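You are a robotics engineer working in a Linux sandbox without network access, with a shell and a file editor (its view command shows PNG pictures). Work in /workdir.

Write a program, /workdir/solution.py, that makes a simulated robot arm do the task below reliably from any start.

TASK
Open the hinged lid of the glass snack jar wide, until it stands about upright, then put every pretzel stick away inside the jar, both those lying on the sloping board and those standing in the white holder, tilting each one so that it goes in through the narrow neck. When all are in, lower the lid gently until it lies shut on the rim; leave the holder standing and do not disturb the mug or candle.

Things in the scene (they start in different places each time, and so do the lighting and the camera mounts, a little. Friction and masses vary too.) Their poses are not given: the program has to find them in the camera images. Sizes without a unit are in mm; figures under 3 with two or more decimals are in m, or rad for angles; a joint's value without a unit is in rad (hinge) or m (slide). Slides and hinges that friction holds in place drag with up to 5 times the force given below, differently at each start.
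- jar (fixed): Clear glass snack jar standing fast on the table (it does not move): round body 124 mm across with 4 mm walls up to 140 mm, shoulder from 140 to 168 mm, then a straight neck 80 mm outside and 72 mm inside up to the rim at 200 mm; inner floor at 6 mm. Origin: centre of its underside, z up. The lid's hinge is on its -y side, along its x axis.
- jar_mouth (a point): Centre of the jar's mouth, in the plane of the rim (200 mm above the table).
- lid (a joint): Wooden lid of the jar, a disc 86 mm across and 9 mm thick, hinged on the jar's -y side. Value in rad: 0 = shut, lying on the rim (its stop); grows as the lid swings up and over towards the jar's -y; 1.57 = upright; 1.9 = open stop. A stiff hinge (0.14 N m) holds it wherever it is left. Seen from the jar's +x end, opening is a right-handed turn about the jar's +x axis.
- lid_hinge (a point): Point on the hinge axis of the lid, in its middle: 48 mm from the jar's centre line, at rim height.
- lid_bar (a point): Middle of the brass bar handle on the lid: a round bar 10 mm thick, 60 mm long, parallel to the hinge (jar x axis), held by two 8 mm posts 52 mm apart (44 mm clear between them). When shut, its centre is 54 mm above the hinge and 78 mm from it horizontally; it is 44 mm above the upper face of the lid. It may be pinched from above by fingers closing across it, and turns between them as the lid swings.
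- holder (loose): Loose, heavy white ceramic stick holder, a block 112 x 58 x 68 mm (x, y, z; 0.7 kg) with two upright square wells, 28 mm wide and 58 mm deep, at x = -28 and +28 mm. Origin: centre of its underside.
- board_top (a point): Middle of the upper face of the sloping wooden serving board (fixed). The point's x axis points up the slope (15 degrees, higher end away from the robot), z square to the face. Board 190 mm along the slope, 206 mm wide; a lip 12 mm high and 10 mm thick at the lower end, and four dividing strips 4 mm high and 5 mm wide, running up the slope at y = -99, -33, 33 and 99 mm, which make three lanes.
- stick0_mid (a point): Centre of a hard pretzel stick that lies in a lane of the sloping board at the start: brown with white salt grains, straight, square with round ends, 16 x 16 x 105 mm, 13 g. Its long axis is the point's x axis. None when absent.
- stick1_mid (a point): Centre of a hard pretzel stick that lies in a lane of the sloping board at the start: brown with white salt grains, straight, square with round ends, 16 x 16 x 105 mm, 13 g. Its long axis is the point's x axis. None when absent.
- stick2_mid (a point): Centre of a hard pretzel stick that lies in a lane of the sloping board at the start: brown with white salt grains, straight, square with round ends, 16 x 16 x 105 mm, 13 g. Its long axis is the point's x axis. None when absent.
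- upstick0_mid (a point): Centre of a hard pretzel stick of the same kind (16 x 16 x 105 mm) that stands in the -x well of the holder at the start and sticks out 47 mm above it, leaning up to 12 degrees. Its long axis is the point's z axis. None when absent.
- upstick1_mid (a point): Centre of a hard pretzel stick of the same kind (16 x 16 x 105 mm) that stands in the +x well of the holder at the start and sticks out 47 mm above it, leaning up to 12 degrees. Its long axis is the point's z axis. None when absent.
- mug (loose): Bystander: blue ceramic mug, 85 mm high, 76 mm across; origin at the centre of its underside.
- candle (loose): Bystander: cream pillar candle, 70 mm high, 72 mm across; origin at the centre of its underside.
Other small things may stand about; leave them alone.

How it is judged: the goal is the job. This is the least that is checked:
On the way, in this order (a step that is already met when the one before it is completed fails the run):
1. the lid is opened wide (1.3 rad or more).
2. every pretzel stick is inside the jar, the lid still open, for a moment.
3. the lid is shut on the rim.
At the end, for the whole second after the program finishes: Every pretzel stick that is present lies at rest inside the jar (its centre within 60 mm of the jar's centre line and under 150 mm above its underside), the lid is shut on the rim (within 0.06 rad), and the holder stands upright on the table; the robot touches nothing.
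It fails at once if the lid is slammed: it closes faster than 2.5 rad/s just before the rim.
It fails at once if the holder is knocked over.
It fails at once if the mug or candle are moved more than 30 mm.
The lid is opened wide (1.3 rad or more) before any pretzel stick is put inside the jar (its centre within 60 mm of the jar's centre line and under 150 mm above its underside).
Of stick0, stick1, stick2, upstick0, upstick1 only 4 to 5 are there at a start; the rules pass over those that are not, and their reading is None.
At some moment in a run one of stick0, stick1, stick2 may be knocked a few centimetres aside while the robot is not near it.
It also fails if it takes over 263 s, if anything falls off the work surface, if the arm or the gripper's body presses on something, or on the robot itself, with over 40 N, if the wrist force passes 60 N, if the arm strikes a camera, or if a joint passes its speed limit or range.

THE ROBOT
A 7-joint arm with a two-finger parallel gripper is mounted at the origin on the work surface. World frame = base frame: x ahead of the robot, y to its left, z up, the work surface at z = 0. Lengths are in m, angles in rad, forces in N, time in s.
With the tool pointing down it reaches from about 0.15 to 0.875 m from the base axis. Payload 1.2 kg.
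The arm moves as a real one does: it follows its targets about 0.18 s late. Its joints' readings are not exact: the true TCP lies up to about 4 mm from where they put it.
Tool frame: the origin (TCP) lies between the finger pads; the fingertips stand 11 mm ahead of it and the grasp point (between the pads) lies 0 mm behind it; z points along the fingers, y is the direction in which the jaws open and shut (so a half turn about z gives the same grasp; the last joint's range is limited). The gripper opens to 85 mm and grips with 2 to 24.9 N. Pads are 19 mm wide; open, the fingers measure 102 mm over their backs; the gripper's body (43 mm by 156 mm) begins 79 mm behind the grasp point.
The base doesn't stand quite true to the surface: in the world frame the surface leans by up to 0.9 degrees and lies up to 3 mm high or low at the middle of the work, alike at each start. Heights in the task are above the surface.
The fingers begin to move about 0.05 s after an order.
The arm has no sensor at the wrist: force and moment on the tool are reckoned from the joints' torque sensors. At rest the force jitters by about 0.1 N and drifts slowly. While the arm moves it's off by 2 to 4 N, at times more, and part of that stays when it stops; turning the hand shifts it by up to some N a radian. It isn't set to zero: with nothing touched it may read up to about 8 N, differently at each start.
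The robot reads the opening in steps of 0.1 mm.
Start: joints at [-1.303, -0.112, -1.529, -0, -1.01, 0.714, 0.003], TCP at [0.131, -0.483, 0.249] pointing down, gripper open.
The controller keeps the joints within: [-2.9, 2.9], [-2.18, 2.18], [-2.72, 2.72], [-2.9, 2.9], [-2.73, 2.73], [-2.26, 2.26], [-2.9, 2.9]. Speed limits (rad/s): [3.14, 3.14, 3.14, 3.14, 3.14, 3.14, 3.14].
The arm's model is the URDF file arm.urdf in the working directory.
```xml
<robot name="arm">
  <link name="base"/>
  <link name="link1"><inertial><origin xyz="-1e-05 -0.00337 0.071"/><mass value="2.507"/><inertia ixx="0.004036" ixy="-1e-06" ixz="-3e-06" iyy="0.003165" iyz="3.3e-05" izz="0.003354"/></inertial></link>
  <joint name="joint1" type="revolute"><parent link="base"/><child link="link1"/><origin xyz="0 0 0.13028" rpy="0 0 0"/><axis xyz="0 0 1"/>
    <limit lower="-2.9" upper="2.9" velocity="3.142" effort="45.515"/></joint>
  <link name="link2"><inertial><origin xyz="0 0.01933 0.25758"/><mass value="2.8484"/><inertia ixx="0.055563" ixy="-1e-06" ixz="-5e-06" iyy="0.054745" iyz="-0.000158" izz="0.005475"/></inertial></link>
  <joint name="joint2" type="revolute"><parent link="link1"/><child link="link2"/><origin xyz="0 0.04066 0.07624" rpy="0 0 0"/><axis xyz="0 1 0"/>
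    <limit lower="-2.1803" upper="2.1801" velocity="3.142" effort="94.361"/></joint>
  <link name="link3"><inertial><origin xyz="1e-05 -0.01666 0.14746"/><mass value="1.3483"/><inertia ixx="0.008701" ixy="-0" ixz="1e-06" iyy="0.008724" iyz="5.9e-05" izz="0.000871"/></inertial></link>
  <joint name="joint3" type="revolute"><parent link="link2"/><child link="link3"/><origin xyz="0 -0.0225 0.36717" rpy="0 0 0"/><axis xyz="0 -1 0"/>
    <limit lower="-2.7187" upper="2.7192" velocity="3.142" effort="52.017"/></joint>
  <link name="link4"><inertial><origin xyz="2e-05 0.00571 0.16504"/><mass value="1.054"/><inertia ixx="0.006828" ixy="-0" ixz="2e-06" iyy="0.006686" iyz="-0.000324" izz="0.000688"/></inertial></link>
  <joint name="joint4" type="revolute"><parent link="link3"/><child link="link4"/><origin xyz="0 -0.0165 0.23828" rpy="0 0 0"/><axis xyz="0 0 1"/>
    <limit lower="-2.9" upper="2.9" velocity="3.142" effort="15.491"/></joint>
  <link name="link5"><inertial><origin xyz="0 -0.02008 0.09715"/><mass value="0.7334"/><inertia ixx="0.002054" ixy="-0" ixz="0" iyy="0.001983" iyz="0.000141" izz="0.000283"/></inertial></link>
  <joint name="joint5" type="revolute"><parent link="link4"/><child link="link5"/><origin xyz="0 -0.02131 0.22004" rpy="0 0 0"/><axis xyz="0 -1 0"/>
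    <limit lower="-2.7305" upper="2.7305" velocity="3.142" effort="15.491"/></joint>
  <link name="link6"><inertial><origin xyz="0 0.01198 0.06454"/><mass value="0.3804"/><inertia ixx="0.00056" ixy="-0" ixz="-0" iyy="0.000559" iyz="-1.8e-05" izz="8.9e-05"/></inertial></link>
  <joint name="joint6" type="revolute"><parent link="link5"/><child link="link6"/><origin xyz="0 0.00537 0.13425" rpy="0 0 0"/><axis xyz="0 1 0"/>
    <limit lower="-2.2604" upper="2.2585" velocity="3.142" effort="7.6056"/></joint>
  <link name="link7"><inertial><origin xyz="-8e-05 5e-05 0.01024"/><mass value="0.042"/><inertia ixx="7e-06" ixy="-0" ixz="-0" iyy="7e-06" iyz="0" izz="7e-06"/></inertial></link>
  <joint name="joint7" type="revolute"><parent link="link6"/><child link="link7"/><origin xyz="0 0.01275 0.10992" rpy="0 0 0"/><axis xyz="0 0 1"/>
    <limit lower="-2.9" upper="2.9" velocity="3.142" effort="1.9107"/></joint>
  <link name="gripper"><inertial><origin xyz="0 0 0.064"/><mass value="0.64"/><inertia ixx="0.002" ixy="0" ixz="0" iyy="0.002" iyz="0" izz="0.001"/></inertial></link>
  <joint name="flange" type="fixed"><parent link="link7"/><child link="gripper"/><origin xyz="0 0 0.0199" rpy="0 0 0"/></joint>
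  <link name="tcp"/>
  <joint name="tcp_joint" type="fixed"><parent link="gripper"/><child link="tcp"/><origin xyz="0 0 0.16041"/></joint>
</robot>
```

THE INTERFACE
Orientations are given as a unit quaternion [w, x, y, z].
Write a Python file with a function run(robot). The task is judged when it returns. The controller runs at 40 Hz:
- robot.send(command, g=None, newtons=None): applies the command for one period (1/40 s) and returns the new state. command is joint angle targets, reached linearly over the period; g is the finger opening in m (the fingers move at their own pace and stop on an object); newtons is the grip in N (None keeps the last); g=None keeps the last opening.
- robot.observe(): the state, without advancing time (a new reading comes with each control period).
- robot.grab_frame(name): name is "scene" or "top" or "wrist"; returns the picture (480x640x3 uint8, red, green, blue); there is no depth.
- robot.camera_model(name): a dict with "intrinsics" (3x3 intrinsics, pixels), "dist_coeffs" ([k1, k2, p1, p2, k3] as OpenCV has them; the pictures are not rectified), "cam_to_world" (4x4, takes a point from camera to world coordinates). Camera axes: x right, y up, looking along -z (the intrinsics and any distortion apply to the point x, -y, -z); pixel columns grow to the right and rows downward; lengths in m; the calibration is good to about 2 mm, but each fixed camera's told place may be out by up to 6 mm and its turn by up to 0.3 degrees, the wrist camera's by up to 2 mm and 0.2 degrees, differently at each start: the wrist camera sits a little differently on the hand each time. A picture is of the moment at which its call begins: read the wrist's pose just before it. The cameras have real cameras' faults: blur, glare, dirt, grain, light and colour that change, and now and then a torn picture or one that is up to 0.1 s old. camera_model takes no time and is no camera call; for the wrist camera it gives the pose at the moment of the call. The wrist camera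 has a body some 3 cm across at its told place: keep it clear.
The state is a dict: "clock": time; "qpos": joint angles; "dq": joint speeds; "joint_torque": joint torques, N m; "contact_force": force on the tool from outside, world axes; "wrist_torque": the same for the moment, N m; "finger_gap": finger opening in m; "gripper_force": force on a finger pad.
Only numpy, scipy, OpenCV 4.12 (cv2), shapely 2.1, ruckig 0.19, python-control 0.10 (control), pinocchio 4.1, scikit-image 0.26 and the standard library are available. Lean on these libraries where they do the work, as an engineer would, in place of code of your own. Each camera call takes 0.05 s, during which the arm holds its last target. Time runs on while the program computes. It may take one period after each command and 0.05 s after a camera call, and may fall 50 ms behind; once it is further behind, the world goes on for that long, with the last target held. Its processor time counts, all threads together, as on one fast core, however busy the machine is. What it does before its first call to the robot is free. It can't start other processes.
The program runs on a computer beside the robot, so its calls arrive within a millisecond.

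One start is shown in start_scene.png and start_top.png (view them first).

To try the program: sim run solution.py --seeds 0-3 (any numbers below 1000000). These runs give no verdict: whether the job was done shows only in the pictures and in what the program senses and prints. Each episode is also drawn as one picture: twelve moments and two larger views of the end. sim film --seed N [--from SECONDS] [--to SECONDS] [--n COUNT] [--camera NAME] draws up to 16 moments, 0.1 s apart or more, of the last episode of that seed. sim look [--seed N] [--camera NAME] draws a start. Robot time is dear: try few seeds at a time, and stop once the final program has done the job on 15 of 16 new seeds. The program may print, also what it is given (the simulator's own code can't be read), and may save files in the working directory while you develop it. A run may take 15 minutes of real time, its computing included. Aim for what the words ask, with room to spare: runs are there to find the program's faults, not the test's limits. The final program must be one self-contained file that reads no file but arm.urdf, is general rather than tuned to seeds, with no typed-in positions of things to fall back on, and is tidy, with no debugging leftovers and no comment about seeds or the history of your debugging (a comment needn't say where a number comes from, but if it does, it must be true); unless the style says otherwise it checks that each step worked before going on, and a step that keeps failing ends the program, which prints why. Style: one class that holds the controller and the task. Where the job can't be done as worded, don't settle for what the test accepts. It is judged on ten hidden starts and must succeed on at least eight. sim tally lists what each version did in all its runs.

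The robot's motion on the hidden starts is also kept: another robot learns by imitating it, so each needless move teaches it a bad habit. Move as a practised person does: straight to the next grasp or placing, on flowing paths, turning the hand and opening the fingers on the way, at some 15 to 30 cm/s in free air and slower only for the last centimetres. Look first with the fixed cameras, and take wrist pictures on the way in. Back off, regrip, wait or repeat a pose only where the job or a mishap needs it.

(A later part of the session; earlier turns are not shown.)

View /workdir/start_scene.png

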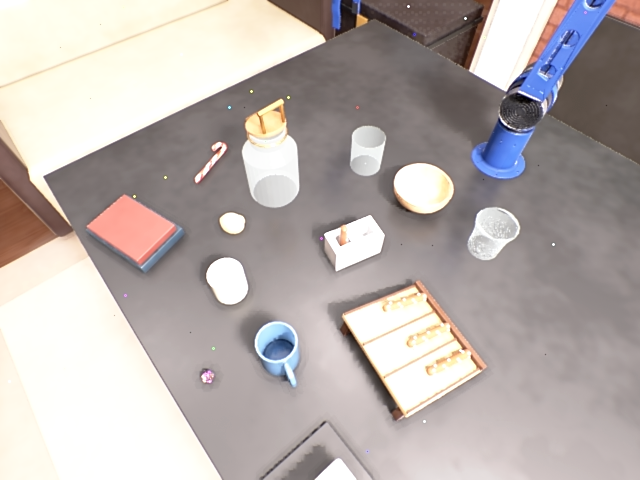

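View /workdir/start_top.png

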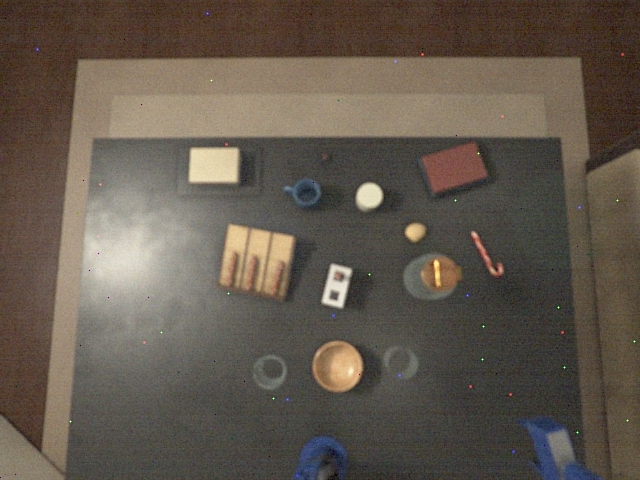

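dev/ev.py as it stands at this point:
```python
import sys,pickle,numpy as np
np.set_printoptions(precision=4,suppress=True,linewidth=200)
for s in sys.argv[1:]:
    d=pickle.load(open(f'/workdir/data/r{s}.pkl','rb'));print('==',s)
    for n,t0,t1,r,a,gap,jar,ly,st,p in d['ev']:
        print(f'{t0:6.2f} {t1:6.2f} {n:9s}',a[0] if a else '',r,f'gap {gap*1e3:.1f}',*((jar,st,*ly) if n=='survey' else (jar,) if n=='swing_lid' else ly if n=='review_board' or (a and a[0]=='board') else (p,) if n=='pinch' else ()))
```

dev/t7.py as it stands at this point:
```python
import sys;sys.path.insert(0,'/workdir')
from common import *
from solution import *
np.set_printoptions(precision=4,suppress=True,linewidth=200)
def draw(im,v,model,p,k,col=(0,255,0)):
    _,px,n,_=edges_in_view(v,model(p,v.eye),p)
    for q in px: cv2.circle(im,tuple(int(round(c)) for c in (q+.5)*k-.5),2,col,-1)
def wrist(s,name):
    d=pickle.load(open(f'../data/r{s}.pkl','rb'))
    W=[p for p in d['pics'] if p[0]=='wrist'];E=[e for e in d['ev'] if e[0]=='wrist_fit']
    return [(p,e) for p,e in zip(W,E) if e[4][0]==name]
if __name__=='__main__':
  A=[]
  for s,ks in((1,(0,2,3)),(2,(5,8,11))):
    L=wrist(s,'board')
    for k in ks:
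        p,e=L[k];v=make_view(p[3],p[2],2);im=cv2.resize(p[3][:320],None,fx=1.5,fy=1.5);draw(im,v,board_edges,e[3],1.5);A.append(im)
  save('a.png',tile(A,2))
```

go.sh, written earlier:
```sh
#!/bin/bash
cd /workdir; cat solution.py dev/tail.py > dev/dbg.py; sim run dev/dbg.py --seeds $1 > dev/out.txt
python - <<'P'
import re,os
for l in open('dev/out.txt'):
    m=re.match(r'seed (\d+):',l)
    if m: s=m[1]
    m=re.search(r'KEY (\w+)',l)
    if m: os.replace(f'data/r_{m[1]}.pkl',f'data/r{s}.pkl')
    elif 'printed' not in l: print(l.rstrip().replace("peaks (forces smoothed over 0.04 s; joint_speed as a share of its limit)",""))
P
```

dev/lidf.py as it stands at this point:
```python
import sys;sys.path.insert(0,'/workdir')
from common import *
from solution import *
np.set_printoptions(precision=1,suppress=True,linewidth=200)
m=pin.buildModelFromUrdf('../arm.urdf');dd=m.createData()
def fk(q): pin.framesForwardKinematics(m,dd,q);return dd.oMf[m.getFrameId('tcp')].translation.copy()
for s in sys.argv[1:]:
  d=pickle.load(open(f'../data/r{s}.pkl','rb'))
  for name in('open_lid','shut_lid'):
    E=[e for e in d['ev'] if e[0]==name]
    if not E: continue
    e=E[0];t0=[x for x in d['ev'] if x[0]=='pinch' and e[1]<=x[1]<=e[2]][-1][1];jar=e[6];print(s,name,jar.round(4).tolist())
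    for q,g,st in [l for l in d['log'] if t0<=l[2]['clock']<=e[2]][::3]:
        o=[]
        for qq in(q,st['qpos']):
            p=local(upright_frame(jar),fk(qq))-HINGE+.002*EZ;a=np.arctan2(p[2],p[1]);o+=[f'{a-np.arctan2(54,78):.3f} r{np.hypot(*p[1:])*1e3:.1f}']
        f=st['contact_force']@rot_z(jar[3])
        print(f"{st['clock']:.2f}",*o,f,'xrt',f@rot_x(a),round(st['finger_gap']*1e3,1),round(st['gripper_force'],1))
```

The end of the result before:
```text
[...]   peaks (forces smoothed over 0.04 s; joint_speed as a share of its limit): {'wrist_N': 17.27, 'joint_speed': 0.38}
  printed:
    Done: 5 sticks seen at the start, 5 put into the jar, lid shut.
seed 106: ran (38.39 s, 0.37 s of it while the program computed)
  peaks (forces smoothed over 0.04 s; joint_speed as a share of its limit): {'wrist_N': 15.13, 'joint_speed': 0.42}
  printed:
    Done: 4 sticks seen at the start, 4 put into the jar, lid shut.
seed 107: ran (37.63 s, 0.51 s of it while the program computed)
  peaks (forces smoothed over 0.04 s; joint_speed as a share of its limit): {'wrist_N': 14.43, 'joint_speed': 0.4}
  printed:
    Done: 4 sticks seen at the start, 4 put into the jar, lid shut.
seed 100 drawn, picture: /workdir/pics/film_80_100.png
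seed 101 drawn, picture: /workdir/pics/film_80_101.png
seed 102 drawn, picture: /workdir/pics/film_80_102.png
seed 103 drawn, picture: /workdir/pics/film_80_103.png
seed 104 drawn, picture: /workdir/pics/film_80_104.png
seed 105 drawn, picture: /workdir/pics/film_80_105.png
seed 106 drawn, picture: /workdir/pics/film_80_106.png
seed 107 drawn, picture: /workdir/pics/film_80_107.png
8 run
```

```bash
cd /workdir; sim run solution.py --seeds 108-115 | grep -v printed; sim film --seed 100 --from 37 --to 38 --n 1; python -c "
import cv2,glob
for f in glob.glob('pics/part*'): print(f,cv2.imread(f).shape)"; sim tally solution.py
```

```text
seed 108: ran (37.48 s, 0.33 s of it while the program computed)
  peaks (forces smoothed over 0.04 s; joint_speed as a share of its limit): {'wrist_N': 20.63, 'joint_speed': 0.37}
    Done: 4 sticks seen at the start, 4 put into the jar, lid shut.
seed 109: ran (53.53 s, 0.48 s of it while the program computed)
  peaks (forces smoothed over 0.04 s; joint_speed as a share of its limit): {'wrist_N': 19.25, 'joint_speed': 0.41}
    Done: 5 sticks seen at the start, 5 put into the jar, lid shut.
seed 110: ran (38.47 s, 0.47 s of it while the program computed)
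  peaks (forces smoothed over 0.04 s; joint_speed as a share of its limit): {'wrist_N': 16.62, 'joint_speed': 0.39}
    Done: 4 sticks seen at the start, 4 put into the jar, lid shut.
seed 111: ran (37.26 s, 0.41 s of it while the program computed)
  peaks (forces smoothed over 0.04 s; joint_speed as a share of its limit): {'wrist_N': 15.63, 'joint_speed': 0.39}
    Done: 4 sticks seen at the start, 4 put into the jar, lid shut.
seed 112: ran (37.2 s, 0.55 s of it while the program computed)
  peaks (forces smoothed over 0.04 s; joint_speed as a share of its limit): {'wrist_N': 21.16, 'joint_speed': 0.44}
    Done: 4 sticks seen at the start, 4 put into the jar, lid shut.
seed 113: ran (42.48 s, 0.38 s of it while the program computed)
  peaks (forces smoothed over 0.04 s; joint_speed as a share of its limit): {'wrist_N': 15.42, 'joint_speed': 0.39}
    Done: 5 sticks seen at the start, 5 put into the jar, lid shut.
seed 114: ran (37.83 s, 0.48 s of it while the program computed)
  peaks (forces smoothed over 0.04 s; joint_speed as a share of its limit): {'wrist_N': 15.0, 'joint_speed': 0.38}
    Done: 4 sticks seen at the start, 4 put into the jar, lid shut.
seed 115: ran (37.8 s, 0.38 s of it while the program computed)
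  peaks (forces smoothed over 0.04 s; joint_speed as a share of its limit): {'wrist_N': 17.14, 'joint_speed': 0.42}
    Done: 4 sticks seen at the start, 4 put into the jar, lid shut.
seed 108 drawn, picture: /workdir/pics/film_88_108.png
seed 109 drawn, picture: /workdir/pics/film_88_109.png
seed 110 drawn, picture: /workdir/pics/film_88_110.png
seed 111 drawn, picture: /workdir/pics/film_88_111.png
seed 112 drawn, picture: /workdir/pics/film_88_112.png
seed 113 drawn, picture: /workdir/pics/film_88_113.png
seed 114 drawn, picture: /workdir/pics/film_88_114.png
seed 115 drawn, picture: /workdir/pics/film_88_115.png
8 run
picture: /workdir/pics/part_1_100.png
pics/part_0_6.png (450, 1200, 3)
pics/part_1_100.png (450, 1200, 3)
version 1, dev/probe0.py: 12 runs, on seeds 0-11; peak wrist force 0 N, highest fall 0 mm
version 2, dev/probe1.py: 4 runs, on seeds 0-3; peak wrist force 2 N, highest fall 0 mm
version 3, dev/dbg.py: 2 runs, on seeds 1-2; peak wrist force 16 N, highest fall 115 mm
version 4, dev/dbg.py: 6 runs, on seeds 2-7; peak wrist force 22 N, highest fall 112 mm
version 5, dev/probe2.py: 4 runs, on seeds 3-6; peak wrist force 17 N, highest fall 0 mm
version 6, dev/probe0.py: 36 runs, on seeds 12-47; peak wrist force 0 N, highest fall 0 mm
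version 7, dev/dbg.py: 8 runs, on seeds 0,8,17,21,27,29,31,44; peak wrist force 19 N, highest fall 119 mm
version 8, solution.py as it stands: 16 runs, on seeds 100-115; peak wrist force 22 N, highest fall 118 mm
```

```bash
cd /workdir; python - <<'E'
import cv2,glob,numpy as np
A=[]
for s in range(100,116):
    im=cv2.imread(glob.glob(f'pics/film_8?_{s}.png')[0])
    a=np.hstack([im[15:205,70:250],im[465:655,970:1150]]);a=cv2.resize(a,None,fx=1.35,fy=1.35,interpolation=cv2.INTER_CUBIC)
    w=cv2.resize(im[700:1030,150:500],(a.shape[1]//2,229));t=cv2.resize(im[800:1040,760:1100],(a.shape[1]-a.shape[1]//2,229))
    a=np.vstack([a,np.hstack([w,t])]);cv2.putText(a,str(s),(5,20),0,.7,(0,255,0),2);A.append(a)
cv2.imwrite('pics/a.png',np.vstack([np.hstack(A[i:i+4]) for i in range(0,16,4)]))
E
sim film --seed 109 --from 16 --to 46 --n 16
```

View /workdir/pics/a.png

View /workdir/pics/film_88_109.png

```text
picture: /workdir/pics/part_2_109.png
```

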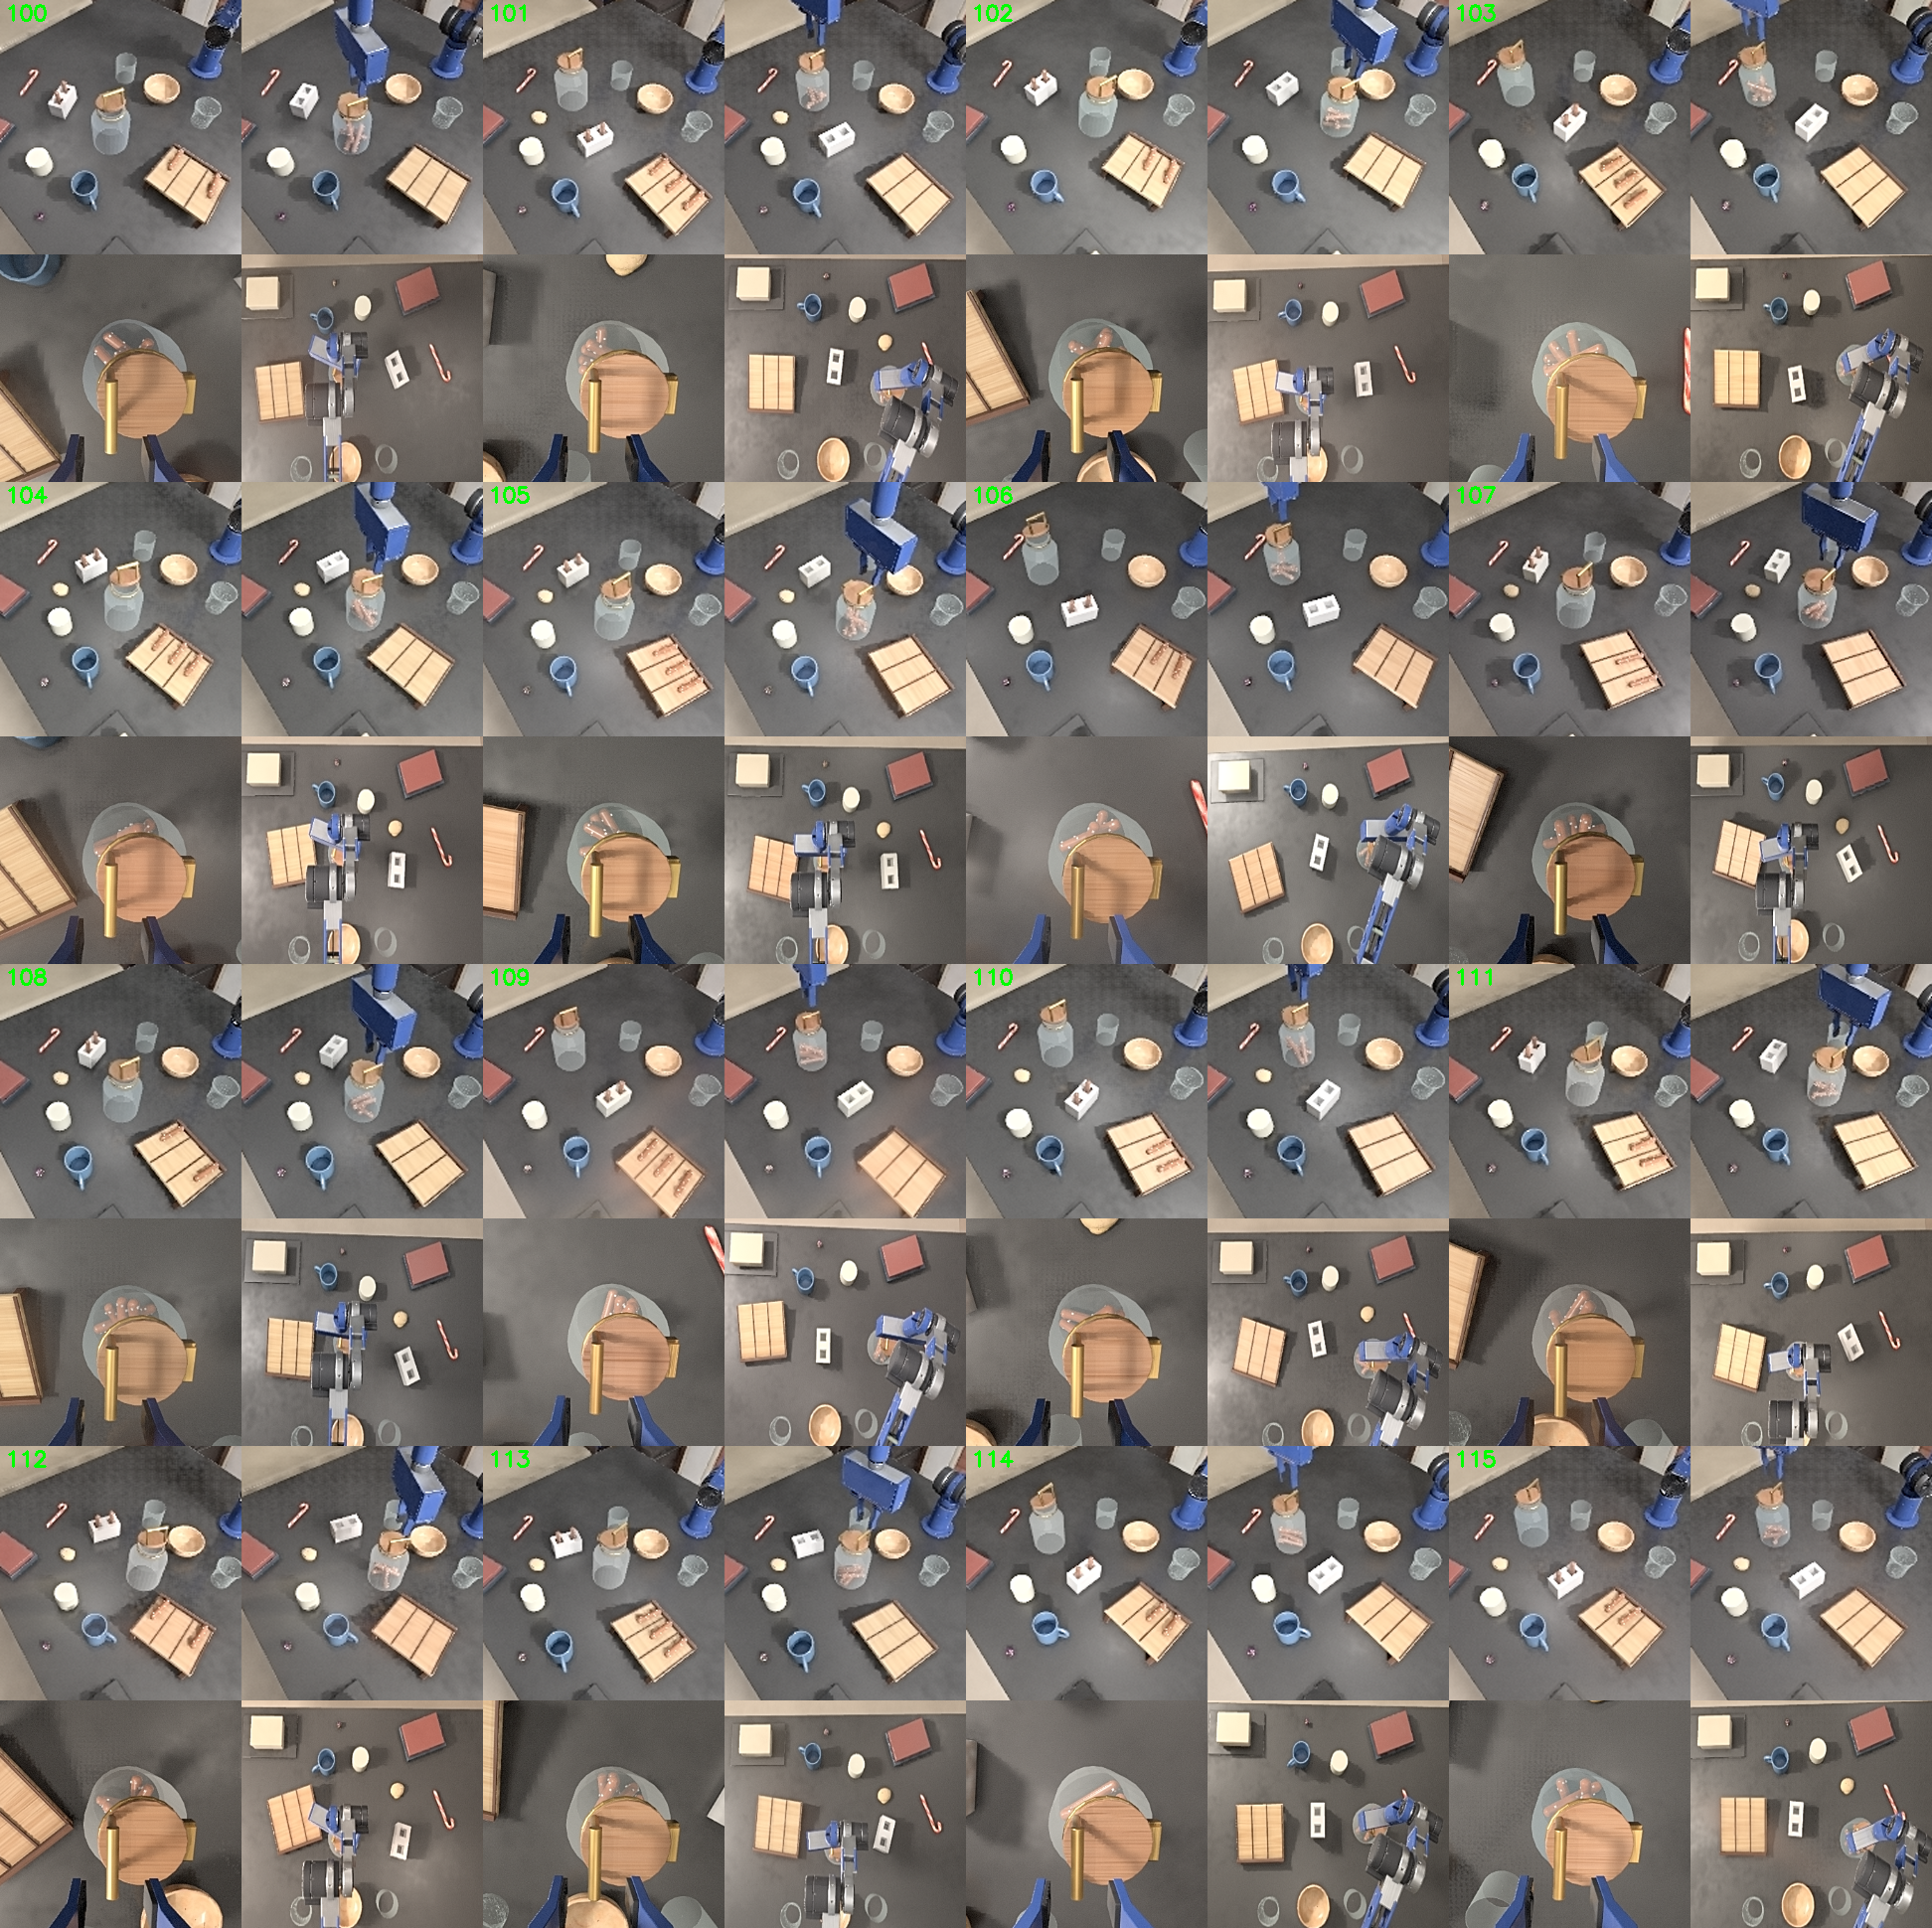

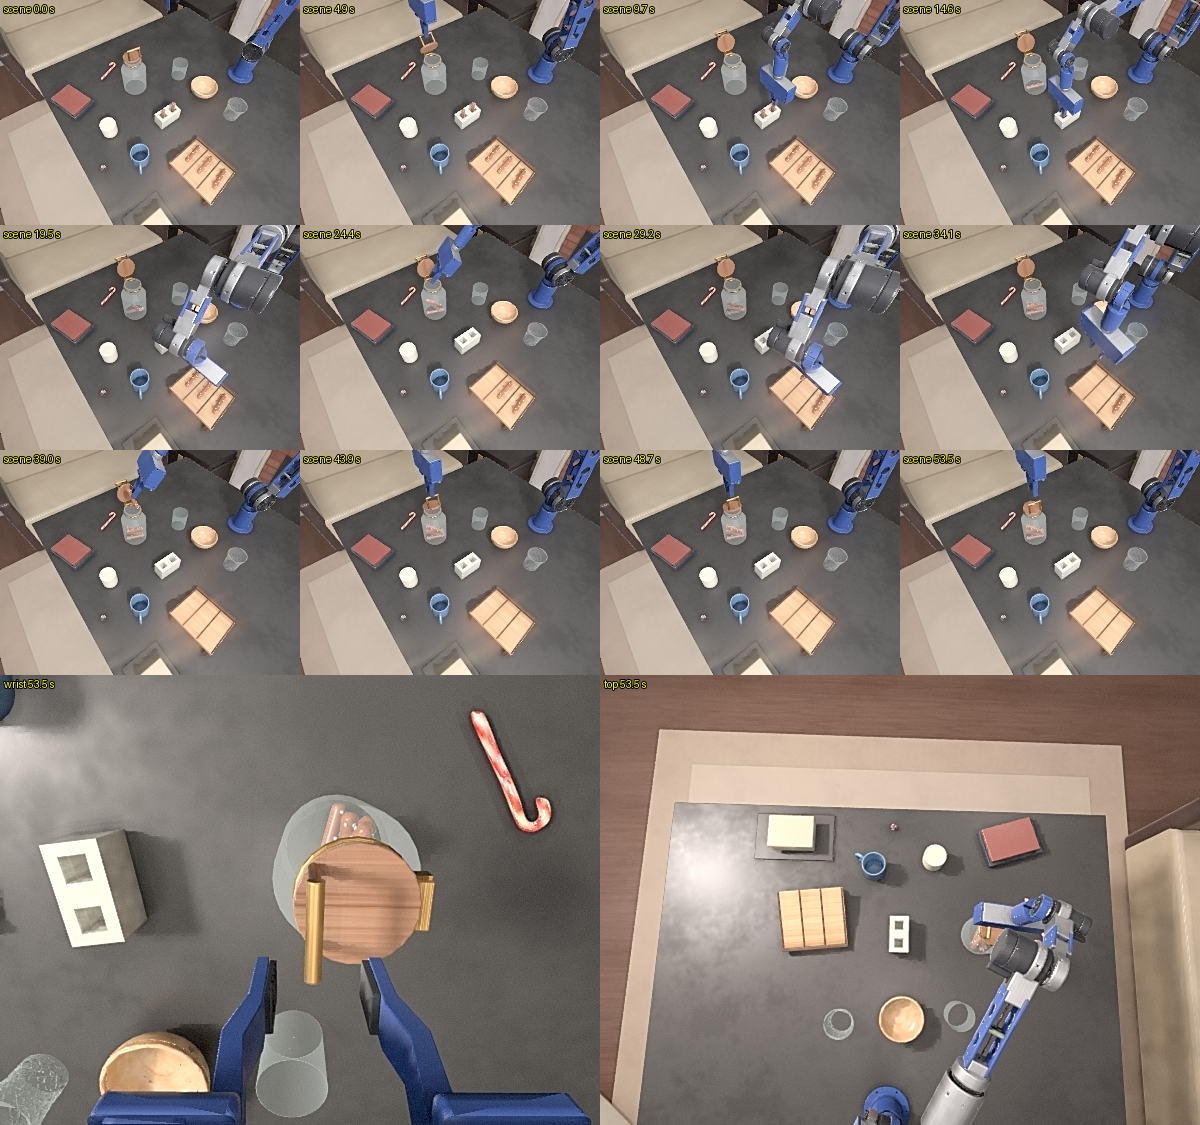

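```bash
cd /workdir/dev; ./go.sh 109; python ev.py 109 | tail -22 | cut -c1-130; sed -i "s/e\[2\]\]\[-1\]\[1\]/e[2]][0][1]/" lidf.py; python lidf.py 109 | sed -n '/shut/,$p' | head -75
```

```text
seed 109: ran (46.82 s, 0.42 s of it while the program computed)
  : {'wrist_N': 12.02, 'joint_speed': 0.41}
    Done: 5 sticks seen at the start, 5 put into the jar, lid shut.
seed 109 drawn, picture: /workdir/pics/film_89_109.png
1 run
 19.82  19.82 wrist_fit board [0.5756 0.2464 0.042  0.107  0.0009] gap 38.0 [-0.01   -0.0612  0.104 ] [-0.0075  0.      0.    ] [-
 20.42  20.77 pinch      True gap 15.9 [0.5866 0.1868 0.0635]
 20.77  24.14 stow       True gap 33.0
 24.14  24.14 review_board  None gap 33.0 [-0.0075  0.      0.    ] [-0.005   0.0725  0.104 ]
 26.77  26.77 wrist_fit board [0.5709 0.246  0.0389 0.1071 0.0003] gap 38.0 [-0.0075  0.      0.    ] [-0.005   0.0725  0.104 ]
 26.97  26.97 wrist_fit board [0.576  0.2464 0.0418 0.1049 0.001 ] gap 38.0 [-0.0025  0.0025  0.    ] [-0.005   0.0725  0.104 ]
 27.17  27.17 wrist_fit board [0.5761 0.2464 0.042  0.1052 0.0009] gap 38.0 [-0.005   0.0025  0.    ] [-0.005   0.0725  0.104 ]
 27.79  28.14 pinch      True gap 15.8 [0.5849 0.2498 0.0647]
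 28.14  31.74 stow       True gap 32.9
 31.74  31.74 review_board  None gap 32.9 [-0.005   0.0725  0.052 ]
 34.62  34.62 wrist_fit board [0.576  0.2469 0.0408 0.1076 0.0007] gap 38.0 [-0.005   0.0725  0.052 ]
 34.84  34.84 wrist_fit board [0.5766 0.2473 0.042  0.1057 0.0002] gap 38.0 [-0.005  0.07   0.104]
 35.04  35.04 wrist_fit board [ 0.5764  0.2473  0.0417  0.1021 -0.0001] gap 38.0 [-0.005  0.07   0.104]
 35.64  35.99 pinch      True gap 15.8 [0.5777 0.319  0.0647]
 35.99  39.82 stow       True gap 32.9
 39.82  39.82 review_board  None gap 32.9
 40.99  40.99 wrist_fit jar None gap 36.0
 41.22  41.22 wrist_fit jar [ 0.5395 -0.2931  0.0053 -0.1176  1.5815] gap 36.0
 41.42  41.42 wrist_fit jar [ 0.5383 -0.2918 -0.0001 -0.1275  1.6388] gap 36.0
 41.97  42.37 pinch      True gap 9.6 [ 0.53   -0.3936  0.2807]
 42.37  44.59 swing_lid  True gap 30.1 [ 0.5386 -0.2922  0.0046 -0.0847 -0.0194]
 39.82  45.32 shut_lid   None gap 36.0
109 shut_lid [0.5386, -0.2922, 0.0046, -0.0847, -0.0194]
41.97 1.567 r94.9 1.538 r99.3 [-0.9 -0.8  0.3] xrt [-0.9  0.7  0.5] 36.0 0.0
42.04 1.567 r94.9 1.554 r97.0 [-0.8 -1.2 -0.2] xrt [-0.8  0.5  1.2] 36.0 0.0
42.12 1.567 r94.9 1.561 r96.0 [-0.6 -2.3 -0.2] xrt [-0.6  1.1  2. ] 33.1 0.0
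42.19 1.567 r94.9 1.563 r95.6 [-1.  -2.1  0.2] xrt [-1.   1.4  1.6] 25.0 0.0
42.27 1.567 r94.9 1.576 r96.3 [-0.9 -1.7 -0.9] xrt [-0.9  0.3  1.9] 15.6 0.0
42.34 1.567 r94.9 1.595 r97.7 [ 0.7 -1.7 -2. ] xrt [ 0.7 -0.6  2.6] 9.6 19.9
42.42 1.558 r94.9 1.595 r97.7 [ 0.7 -2.4 -1. ] xrt [0.7 0.6 2.5] 9.6 20.0
42.49 1.520 r94.9 1.595 r97.7 [ 1.1 -3.8 -1. ] xrt [1.1 1.4 3.6] 9.6 20.0
42.57 1.455 r94.9 1.594 r97.7 [ 0.8 -4.8  0.1] xrt [0.8 2.9 3.8] 9.6 20.0
42.64 1.363 r94.9 1.588 r97.7 [ 0.8 -8.   2. ] xrt [0.8 6.3 5.3] 9.6 20.0
42.72 1.265 r94.9 1.547 r97.9 [ 0.6 -8.9  0.8] xrt [0.6 5.6 7. ] 9.6 19.9
42.79 1.168 r94.9 1.475 r98.4 [ -0.3 -10.1   0.8] xrt [-0.3  5.6  8.4] 9.6 20.0
42.87 1.070 r94.9 1.384 r99.2 [-0.3 -9.3  1.5] xrt [-0.3  5.2  7.9] 9.6 20.0
42.94 0.973 r94.9 1.293 r100.0 [-0.2 -9.5  5.1] xrt [-0.2  7.9  7.4] 9.6 20.0
43.02 0.875 r94.9 1.197 r99.9 [-0.4 -8.   4.1] xrt [-0.4  5.9  6.9] 9.6 20.0
43.09 0.778 r94.9 1.100 r99.6 [-0.5 -8.5  5.8] xrt [-0.5  6.9  7.7] 9.6 20.0
43.17 0.680 r94.9 0.998 r99.4 [-0.9 -8.3  6.3] xrt [-0.9  6.6  8.1] 9.6 20.0
43.24 0.583 r94.9 0.892 r99.0 [-0.3 -6.3  6.6] xrt [-0.3  6.1  6.7] 9.6 20.0
43.32 0.485 r94.9 0.784 r98.6 [-0.3 -5.2  7.8] xrt [-0.3  6.8  6.5] 9.6 20.0
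43.39 0.388 r94.9 0.676 r98.2 [ 0.7 -4.2  7.9] xrt [0.7 6.4 6.3] 9.6 20.0
43.47 0.290 r94.9 0.568 r97.7 [ 2.1 -3.   5.5] xrt [2.1 3.9 4.9] 9.6 20.0
43.54 0.195 r94.9 0.456 r97.3 [-0.3 -3.8  5.1] xrt [-0.3  2.6  5.8] 9.6 20.0
43.62 0.120 r94.9 0.342 r96.9 [ 2.1 -2.2  3.3] xrt [2.1 1.4 3.7] 9.8 20.1
43.69 0.065 r94.9 0.244 r96.6 [ 1.3 -3.5  2.4] xrt [ 1.3 -0.5  4.2] 9.8 20.1
43.77 0.029 r94.9 0.162 r96.4 [ 2.2 -2.7  2. ] xrt [ 2.2 -0.5  3.3] 9.8 20.1
43.84 0.006 r94.9 0.098 r96.2 [ 4.5 -4.4  2.5] xrt [ 4.5 -1.7  4.8] 9.8 20.1
43.92 -0.017 r94.9 0.053 r96.2 [ 5.5 -4.3  0.6] xrt [ 5.5 -3.1  3.2] 9.8 20.1
43.99 -0.039 r94.9 0.022 r96.1 [ 6.7 -4.   2.2] xrt [ 6.7 -1.9  4.1] 9.8 20.1
44.07 -0.062 r94.9 -0.001 r96.0 [ 5.9 -4.3  3.3] xrt [ 5.9 -1.6  5.1] 9.8 20.1
44.14 -0.084 r94.9 -0.019 r96.0 [ 5.2 -4.7  7.5] xrt [5.2 0.2 8.8] 9.8 20.1
44.22 -0.107 r94.9 -0.019 r95.9 [ 5.8 -3.3  7.9] xrt [5.8 1.6 8.4] 9.8 20.1
44.29 -0.087 r95.1 -0.020 r95.9 [ 4.9 -3.6 10.9] xrt [ 4.9  3.  11. ] 9.8 20.1
44.37 -0.019 r95.9 -0.020 r95.9 [ 3.4 -3.9 10.8] xrt [ 3.4  2.7 11.2] 9.8 20.1
44.44 -0.019 r95.9 -0.041 r96.0 [ 2.9 -3.8 -0.8] xrt [ 2.9 -3.7  1.3] 12.5 0.8
44.52 -0.019 r95.9 -0.099 r96.7 [-1.5 -0.6 -2.5] xrt [-1.5 -1.7 -1.9] 20.8 0.0
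44.59 -0.019 r95.9 -0.089 r96.4 [-1.1 -2.4 -1.6] xrt [-1.1 -2.9 -0.2] 30.1 0.0
44.67 -0.013 r96.4 -0.079 r97.5 [-0.6 -1.  -3.1] xrt [-0.6 -2.5 -2.2] 34.8 0.0
44.74 0.030 r99.3 -0.064 r98.1 [-1.1 -1.2 -4.2] xrt [-1.1 -3.2 -3. ] 35.8 0.0
44.82 0.107 r105.6 -0.041 r99.1 [-2.1 -1.  -3.1] xrt [-2.1 -2.6 -2.1] 36.0 0.0
44.89 0.187 r113.8 0.010 r101.7 [-2.2 -0.4 -5.7] xrt [-2.2 -3.6 -4.4] 36.0 0.0
44.97 0.256 r122.7 0.088 r106.5 [-0.7 -1.  -3.3] xrt [-0.7 -2.9 -1.9] 36.0 0.0
45.04 0.311 r131.4 0.170 r113.2 [-0.3 -1.1 -4.7] xrt [-0.3 -4.1 -2.6] 36.0 0.0
45.12 0.342 r136.9 0.246 r120.9 [-0.5 -0.9 -3.6] xrt [-0.5 -3.3 -1.7] 36.0 0.0
45.19 0.350 r138.4 0.308 r127.9 [-1.7 -1.2 -4.1] xrt [-1.7 -4.  -1.6] 36.0 0.0
45.27 0.350 r138.4 0.347 r132.6 [ 0.4 -0.1 -3.2] xrt [ 0.4 -2.6 -1.8] 36.0 0.0
```

View /workdir/pics/part_2_109.png

```bash
cd /workdir; python - <<'E'
import cv2,numpy as np
im=cv2.imread('pics/film_88_109.png');p=cv2.imread('pics/part_2_109.png');print(p.shape)
L=[im[450:560,x+90:x+190] for x in (300,600,900)]
cv2.imwrite('pics/b.png',cv2.resize(np.hstack(L),None,fx=6,fy=6,interpolation=cv2.INTER_CUBIC))
E
cd dev; python ev.py 109 | grep jar; python lidf.py 109 | sed -n '1,/shut/p'
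```

View /workdir/pics/b.png

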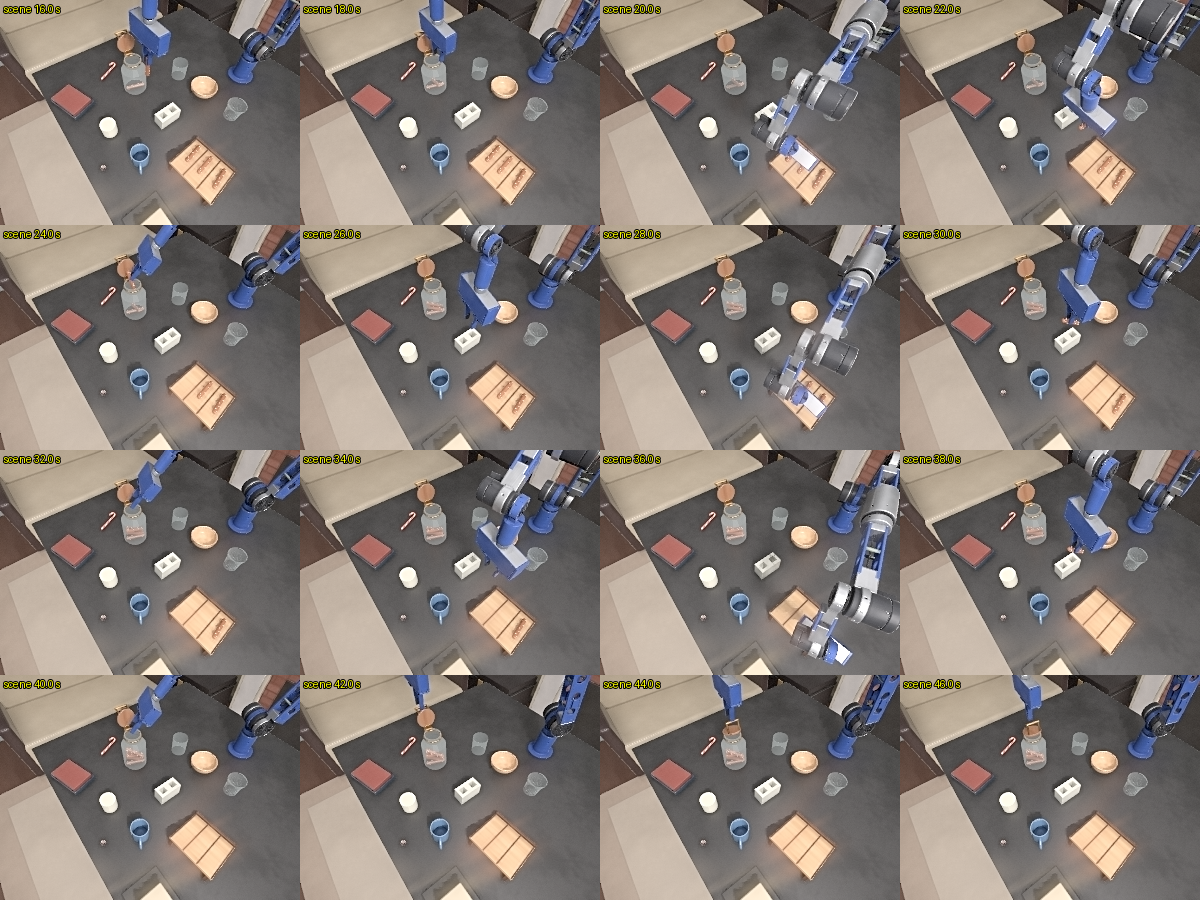

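```text
(900, 1200, 3)
  2.49   2.49 wrist_fit jar [ 0.5384 -0.2905  0.0084 -0.0847  0.1327] gap 36.0
  2.69   2.69 wrist_fit jar [ 0.5386 -0.2922  0.0046 -0.0453  0.1306] gap 36.0
  2.89   2.89 wrist_fit jar [ 0.5388 -0.2923  0.0006 -0.0481  0.1123] gap 36.0
 40.99  40.99 wrist_fit jar None gap 36.0
 41.22  41.22 wrist_fit jar [ 0.5395 -0.2931  0.0053 -0.1176  1.5815] gap 36.0
 41.42  41.42 wrist_fit jar [ 0.5383 -0.2918 -0.0001 -0.1275  1.6388] gap 36.0
109 open_lid [0.5386, -0.2922, 0.0046, -0.0481, 1.5673]
3.44 0.131 r94.9 0.182 r95.9 [ 0.1 -1.5 -1.4] xrt [ 0.1 -2.1  0.1] 36.0 0.0
3.52 0.131 r94.9 0.159 r94.6 [ 0.  -1.  -1.8] xrt [ 0.  -1.9 -0.6] 36.0 0.0
3.59 0.131 r94.9 0.148 r94.1 [ 0.9  0.1 -0.7] xrt [ 0.9 -0.4 -0.6] 33.1 0.0
3.67 0.131 r94.9 0.144 r93.9 [ 0.3  0.3 -0.9] xrt [ 0.3 -0.3 -0.9] 25.0 0.0
3.74 0.131 r94.9 0.136 r94.4 [ 1.3  2.6 -0.9] xrt [ 1.3  1.3 -2.4] 15.6 0.8
3.82 0.131 r94.9 0.118 r96.1 [-0.5 -2.9 -1.3] xrt [-0.5 -3.   0.9] 10.0 20.0
3.89 0.140 r94.9 0.118 r96.1 [ 0.4  1.7 -1.3] xrt [ 0.4  0.4 -2.1] 10.0 20.0
3.97 0.177 r94.9 0.118 r96.1 [-1.3 -1.8 -1. ] xrt [-1.3 -2.   0.4] 10.1 20.1
4.04 0.243 r94.9 0.118 r96.1 [-0.5 -0.2 -1.9] xrt [-0.5 -1.4 -1.3] 10.1 20.1
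4.12 0.335 r94.9 0.121 r96.1 [ 0.7  1.3 -5.6] xrt [ 0.7 -2.7 -5.1] 10.1 20.3
4.19 0.432 r94.9 0.166 r96.1 [-0.3  3.9 -6.7] xrt [-0.3 -1.9 -7.5] 10.1 20.3
4.27 0.530 r94.9 0.243 r96.1 [-0.3  6.5 -5. ] xrt [-0.3  0.6 -8.2] 10.2 20.1
4.34 0.627 r94.9 0.333 r96.3 [-1.5  8.5 -2.8] xrt [-1.5  2.7 -8.5] 10.2 20.0
4.42 0.725 r94.9 0.425 r96.5 [-3.5  8.7 -0.7] xrt [-3.5  3.9 -7.8] 10.2 19.9
4.49 0.822 r94.9 0.520 r96.7 [-3.9  7.6 -0.9] xrt [-3.9  2.5 -7.2] 10.2 19.9
4.57 0.920 r94.9 0.616 r97.0 [-4.4  9.   0.5] xrt [-4.4  3.5 -8.3] 10.2 19.8
4.64 1.017 r94.9 0.713 r97.2 [-5.9  8.4  4. ] xrt [-5.9  5.9 -7.1] 10.2 19.8
4.72 1.115 r94.9 0.815 r96.8 [-6.3  7.9  3.2] xrt [-6.3  4.4 -7.3] 10.1 20.2
4.79 1.212 r94.9 0.919 r96.0 [-6.1  6.8  4.5] xrt [-6.1  4.8 -6.6] 10.1 20.3
4.87 1.310 r94.9 1.025 r95.3 [-7.5  6.2  3.3] xrt [-7.5  2.9 -6.4] 10.1 20.3
4.94 1.407 r94.9 1.131 r94.6 [-7.6  6.4  4.2] xrt [-7.6  3.  -7. ] 10.1 20.3
5.02 1.499 r94.9 1.242 r93.9 [-6.5  5.9  2.3] xrt [-6.5  0.6 -6.3] 10.1 20.3
5.09 1.566 r94.9 1.360 r93.3 [-4.6  3.8  2.4] xrt [-4.6  0.8 -4.5] 10.0 20.0
5.17 1.607 r94.9 1.462 r93.5 [-6.5  3.7  2. ] xrt [-6.5 -0.  -4.2] 10.0 19.8
5.24 1.634 r94.9 1.530 r93.7 [-5.7  5.2  0.3] xrt [-5.7 -2.5 -4.6] 10.0 19.8
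5.32 1.623 r94.4 1.583 r93.8 [-7.2  4.4 -0. ] xrt [-7.2 -2.6 -3.6] 10.0 19.8
5.39 1.567 r93.7 1.616 r93.8 [-6.7  2.7  0.7] xrt [-6.7 -1.1 -2.6] 10.0 19.8
5.47 1.567 r93.7 1.625 r95.2 [-3.7  1.6 -4.8] xrt [-3.7 -4.8  1.7] 12.9 1.2
5.54 1.567 r93.7 1.629 r98.0 [-0.4  0.9 -2.5] xrt [-0.4 -2.5  0.9] 21.0 0.0
5.62 1.567 r93.7 1.603 r96.6 [ 1.2 -0.3 -2.8] xrt [ 1.2 -2.   1.9] 30.5 0.0
109 shut_lid [0.5386, -0.2922, 0.0046, -0.0847, -0.0194]
```

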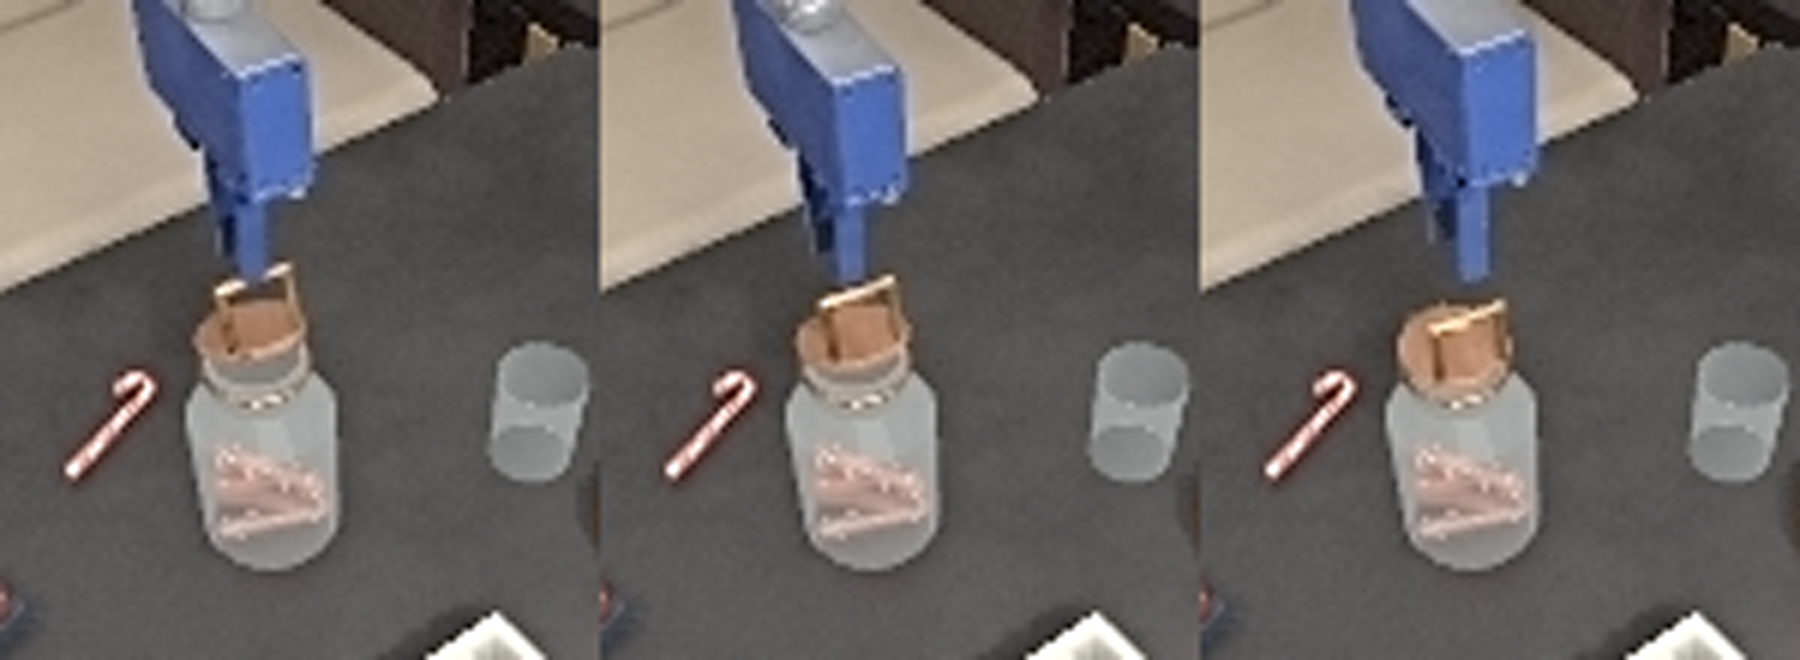

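```bash
cd /workdir/dev; cat > t10.py <<'E'
from t7 import *
np.set_printoptions(precision=0)
for s in (0,2,3,4,5,6,7,8,17,21,27,29,31,44,109):
    d=pickle.load(open(f'../data/r{s}.pkl','rb'));j0=d['ev'][0][6];L=wrist(s,'jar');F=[e[3] for p,e in L if e[3] is not None]
    ref=np.mean([F[-1],F[-2]],0)
    alt=[];prior=j0.copy();fs=[]
    for p,e in L[:3]:
        v=make_view(p[3],p[2],2);st=best_shift(v,jar_edges,prior,.015,.003,3.)
        q,a=fit_edges(v,jar_edges,np.r_[prior[:2],j0[2:]],[.01,.01,.001,.01,.02],(12,8,5,4),st);fs.append(q);prior=np.median(fs,0)
    fs=np.array(fs)
    print(s,'z',np.array([f[2] for f in F])*1e3,fs[:,2]*1e3,'yaw scene',round((j0[3]-ref[3])*1e3),'wrist',np.array([f[3]-ref[3] for f in F])*1e3,(fs[:,3]-ref[3])*1e3,'ang',round(j0[4]*1e3),np.array([f[4] for f in F[:3]])*1e3,fs[:,4]*1e3)
E
python t10.py
```

```text
0 z [ 1.  4.  4.  5.  2. -0.] [ 1. -0.  2.] yaw scene -5 wrist [  9.   7.  31. -26.  -8.   8.] [-1. -1. 11.] ang 151 [131. 180. 133.] [132. 173. 136.]
2 z [ 1.  1. -1. -1. -5. -4.] [ 0.  0. -0.] yaw scene -77 wrist [-27.   8.   1.  29.   2.  -2.] [-67. -58. -77.] ang 148 [132. 149. 187.] [140. 139. 155.]
3 z [ 3.  2. -2.  3. -1.  0.] [ 0.  1. -1.] yaw scene 13 wrist [ 9. 21. -2. -9. -1.  1.] [18. 17.  6.] ang 284 [310. 328. 339.] [307. 327. 337.]
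4 z [ 3. -0. -3. -1. -6. -6.] [-0. -1. -3.] yaw scene 6 wrist [ -7. -10.   1.  13. -10.  10.] [-5. -3.  4.] ang 148 [ 58. 135. 163.] [114. 137. 163.]
5 z [ 4. -3. -3. -2. -1. -5.] [ 1. -2. -1.] yaw scene 2 wrist [34. 64. 92. 46. -7.  7.] [13. 12. -1.] ang 166 [185. 141. 215.] [172. 131. 151.]
6 z [ 7.  4. -1.  7. -2. -1.] [ 2.  1. -1.] yaw scene -19 wrist [ -2.  41. -47. -19.  -6.   6.] [-23. -16. -34.] ang 321 [254. 303. 335.] [253. 315. 336.]
7 z [ 1.  3. -1.  2. -2. -1.] [ 0.  0. -1.] yaw scene 16 wrist [13. 31.  4.  4. -5.  5.] [15. 19. 10.] ang 302 [291. 305. 326.] [290. 301. 326.]
8 z [ 7.  4. -2.  2.  6. -2.] [-0. -1. -3.] yaw scene -2 wrist [ 42. 102.  42. -21.   7.  -7.] [9. 9. 1.] ang 97 [118. 121. 140.] [ 79. 130. 149.]
17 z [ 4.  3. -0. -1.  2. -4.] [ 2.  2. -0.] yaw scene 6 wrist [ 1. 31. -5.  2. -6.  6.] [ 2. 19. -0.] ang 102 [ 59.  55. 119.] [ 60.  59. 119.]
21 z [ 1.  0. -0. -0.  4. -2.] [ 1. -0. -1.] yaw scene -10 wrist [-18.  44.  76. -29.   2.  -2.] [-14.   2.  -4.] ang 285 [219. 249. 258.] [223. 258. 278.]
27 z [ 7.  4.  2.  3.  2. -3.] [3. 1. 0.] yaw scene -21 wrist [ -9.  -4.  49. -56.   7.  -7.] [-12. -11. -14.] ang 90 [94. 86. 86.] [ 70.  86. 104.]
29 z [ 4.  1. -1.  8.  7. -3.] [ 1.  0. -0.] yaw scene -72 wrist [ -1.  -2.  -8.  -2.  27. -27.] [-65. -78. -72.] ang 300 [304. 348. 374.] [312. 327. 353.]
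31 z [ 1.  0.  0.  2. -3.] [-0. -0. -0.] yaw scene -10 wrist [ 16.  -7. -13.   0.  -0.] [ -0.  -1. -12.] ang 361 [349. 317. 382.] [361. 369. 382.]
44 z [ 6.  2. -2.  5.  3. -5.] [ 1. -0. -2.] yaw scene -13 wrist [  8.   9.  -8. -30.  15. -15.] [ -4.  -3. -12.] ang 41 [66. 25. 81.] [27. 28. 79.]
109 z [ 8.  5.  1.  5. -0.] [ 1. -0. -1.] yaw scene -29 wrist [38. 77. 74.  5. -5.] [-26. -25. -15.] ang 95 [133. 131. 112.] [110. 114. 140.]
```

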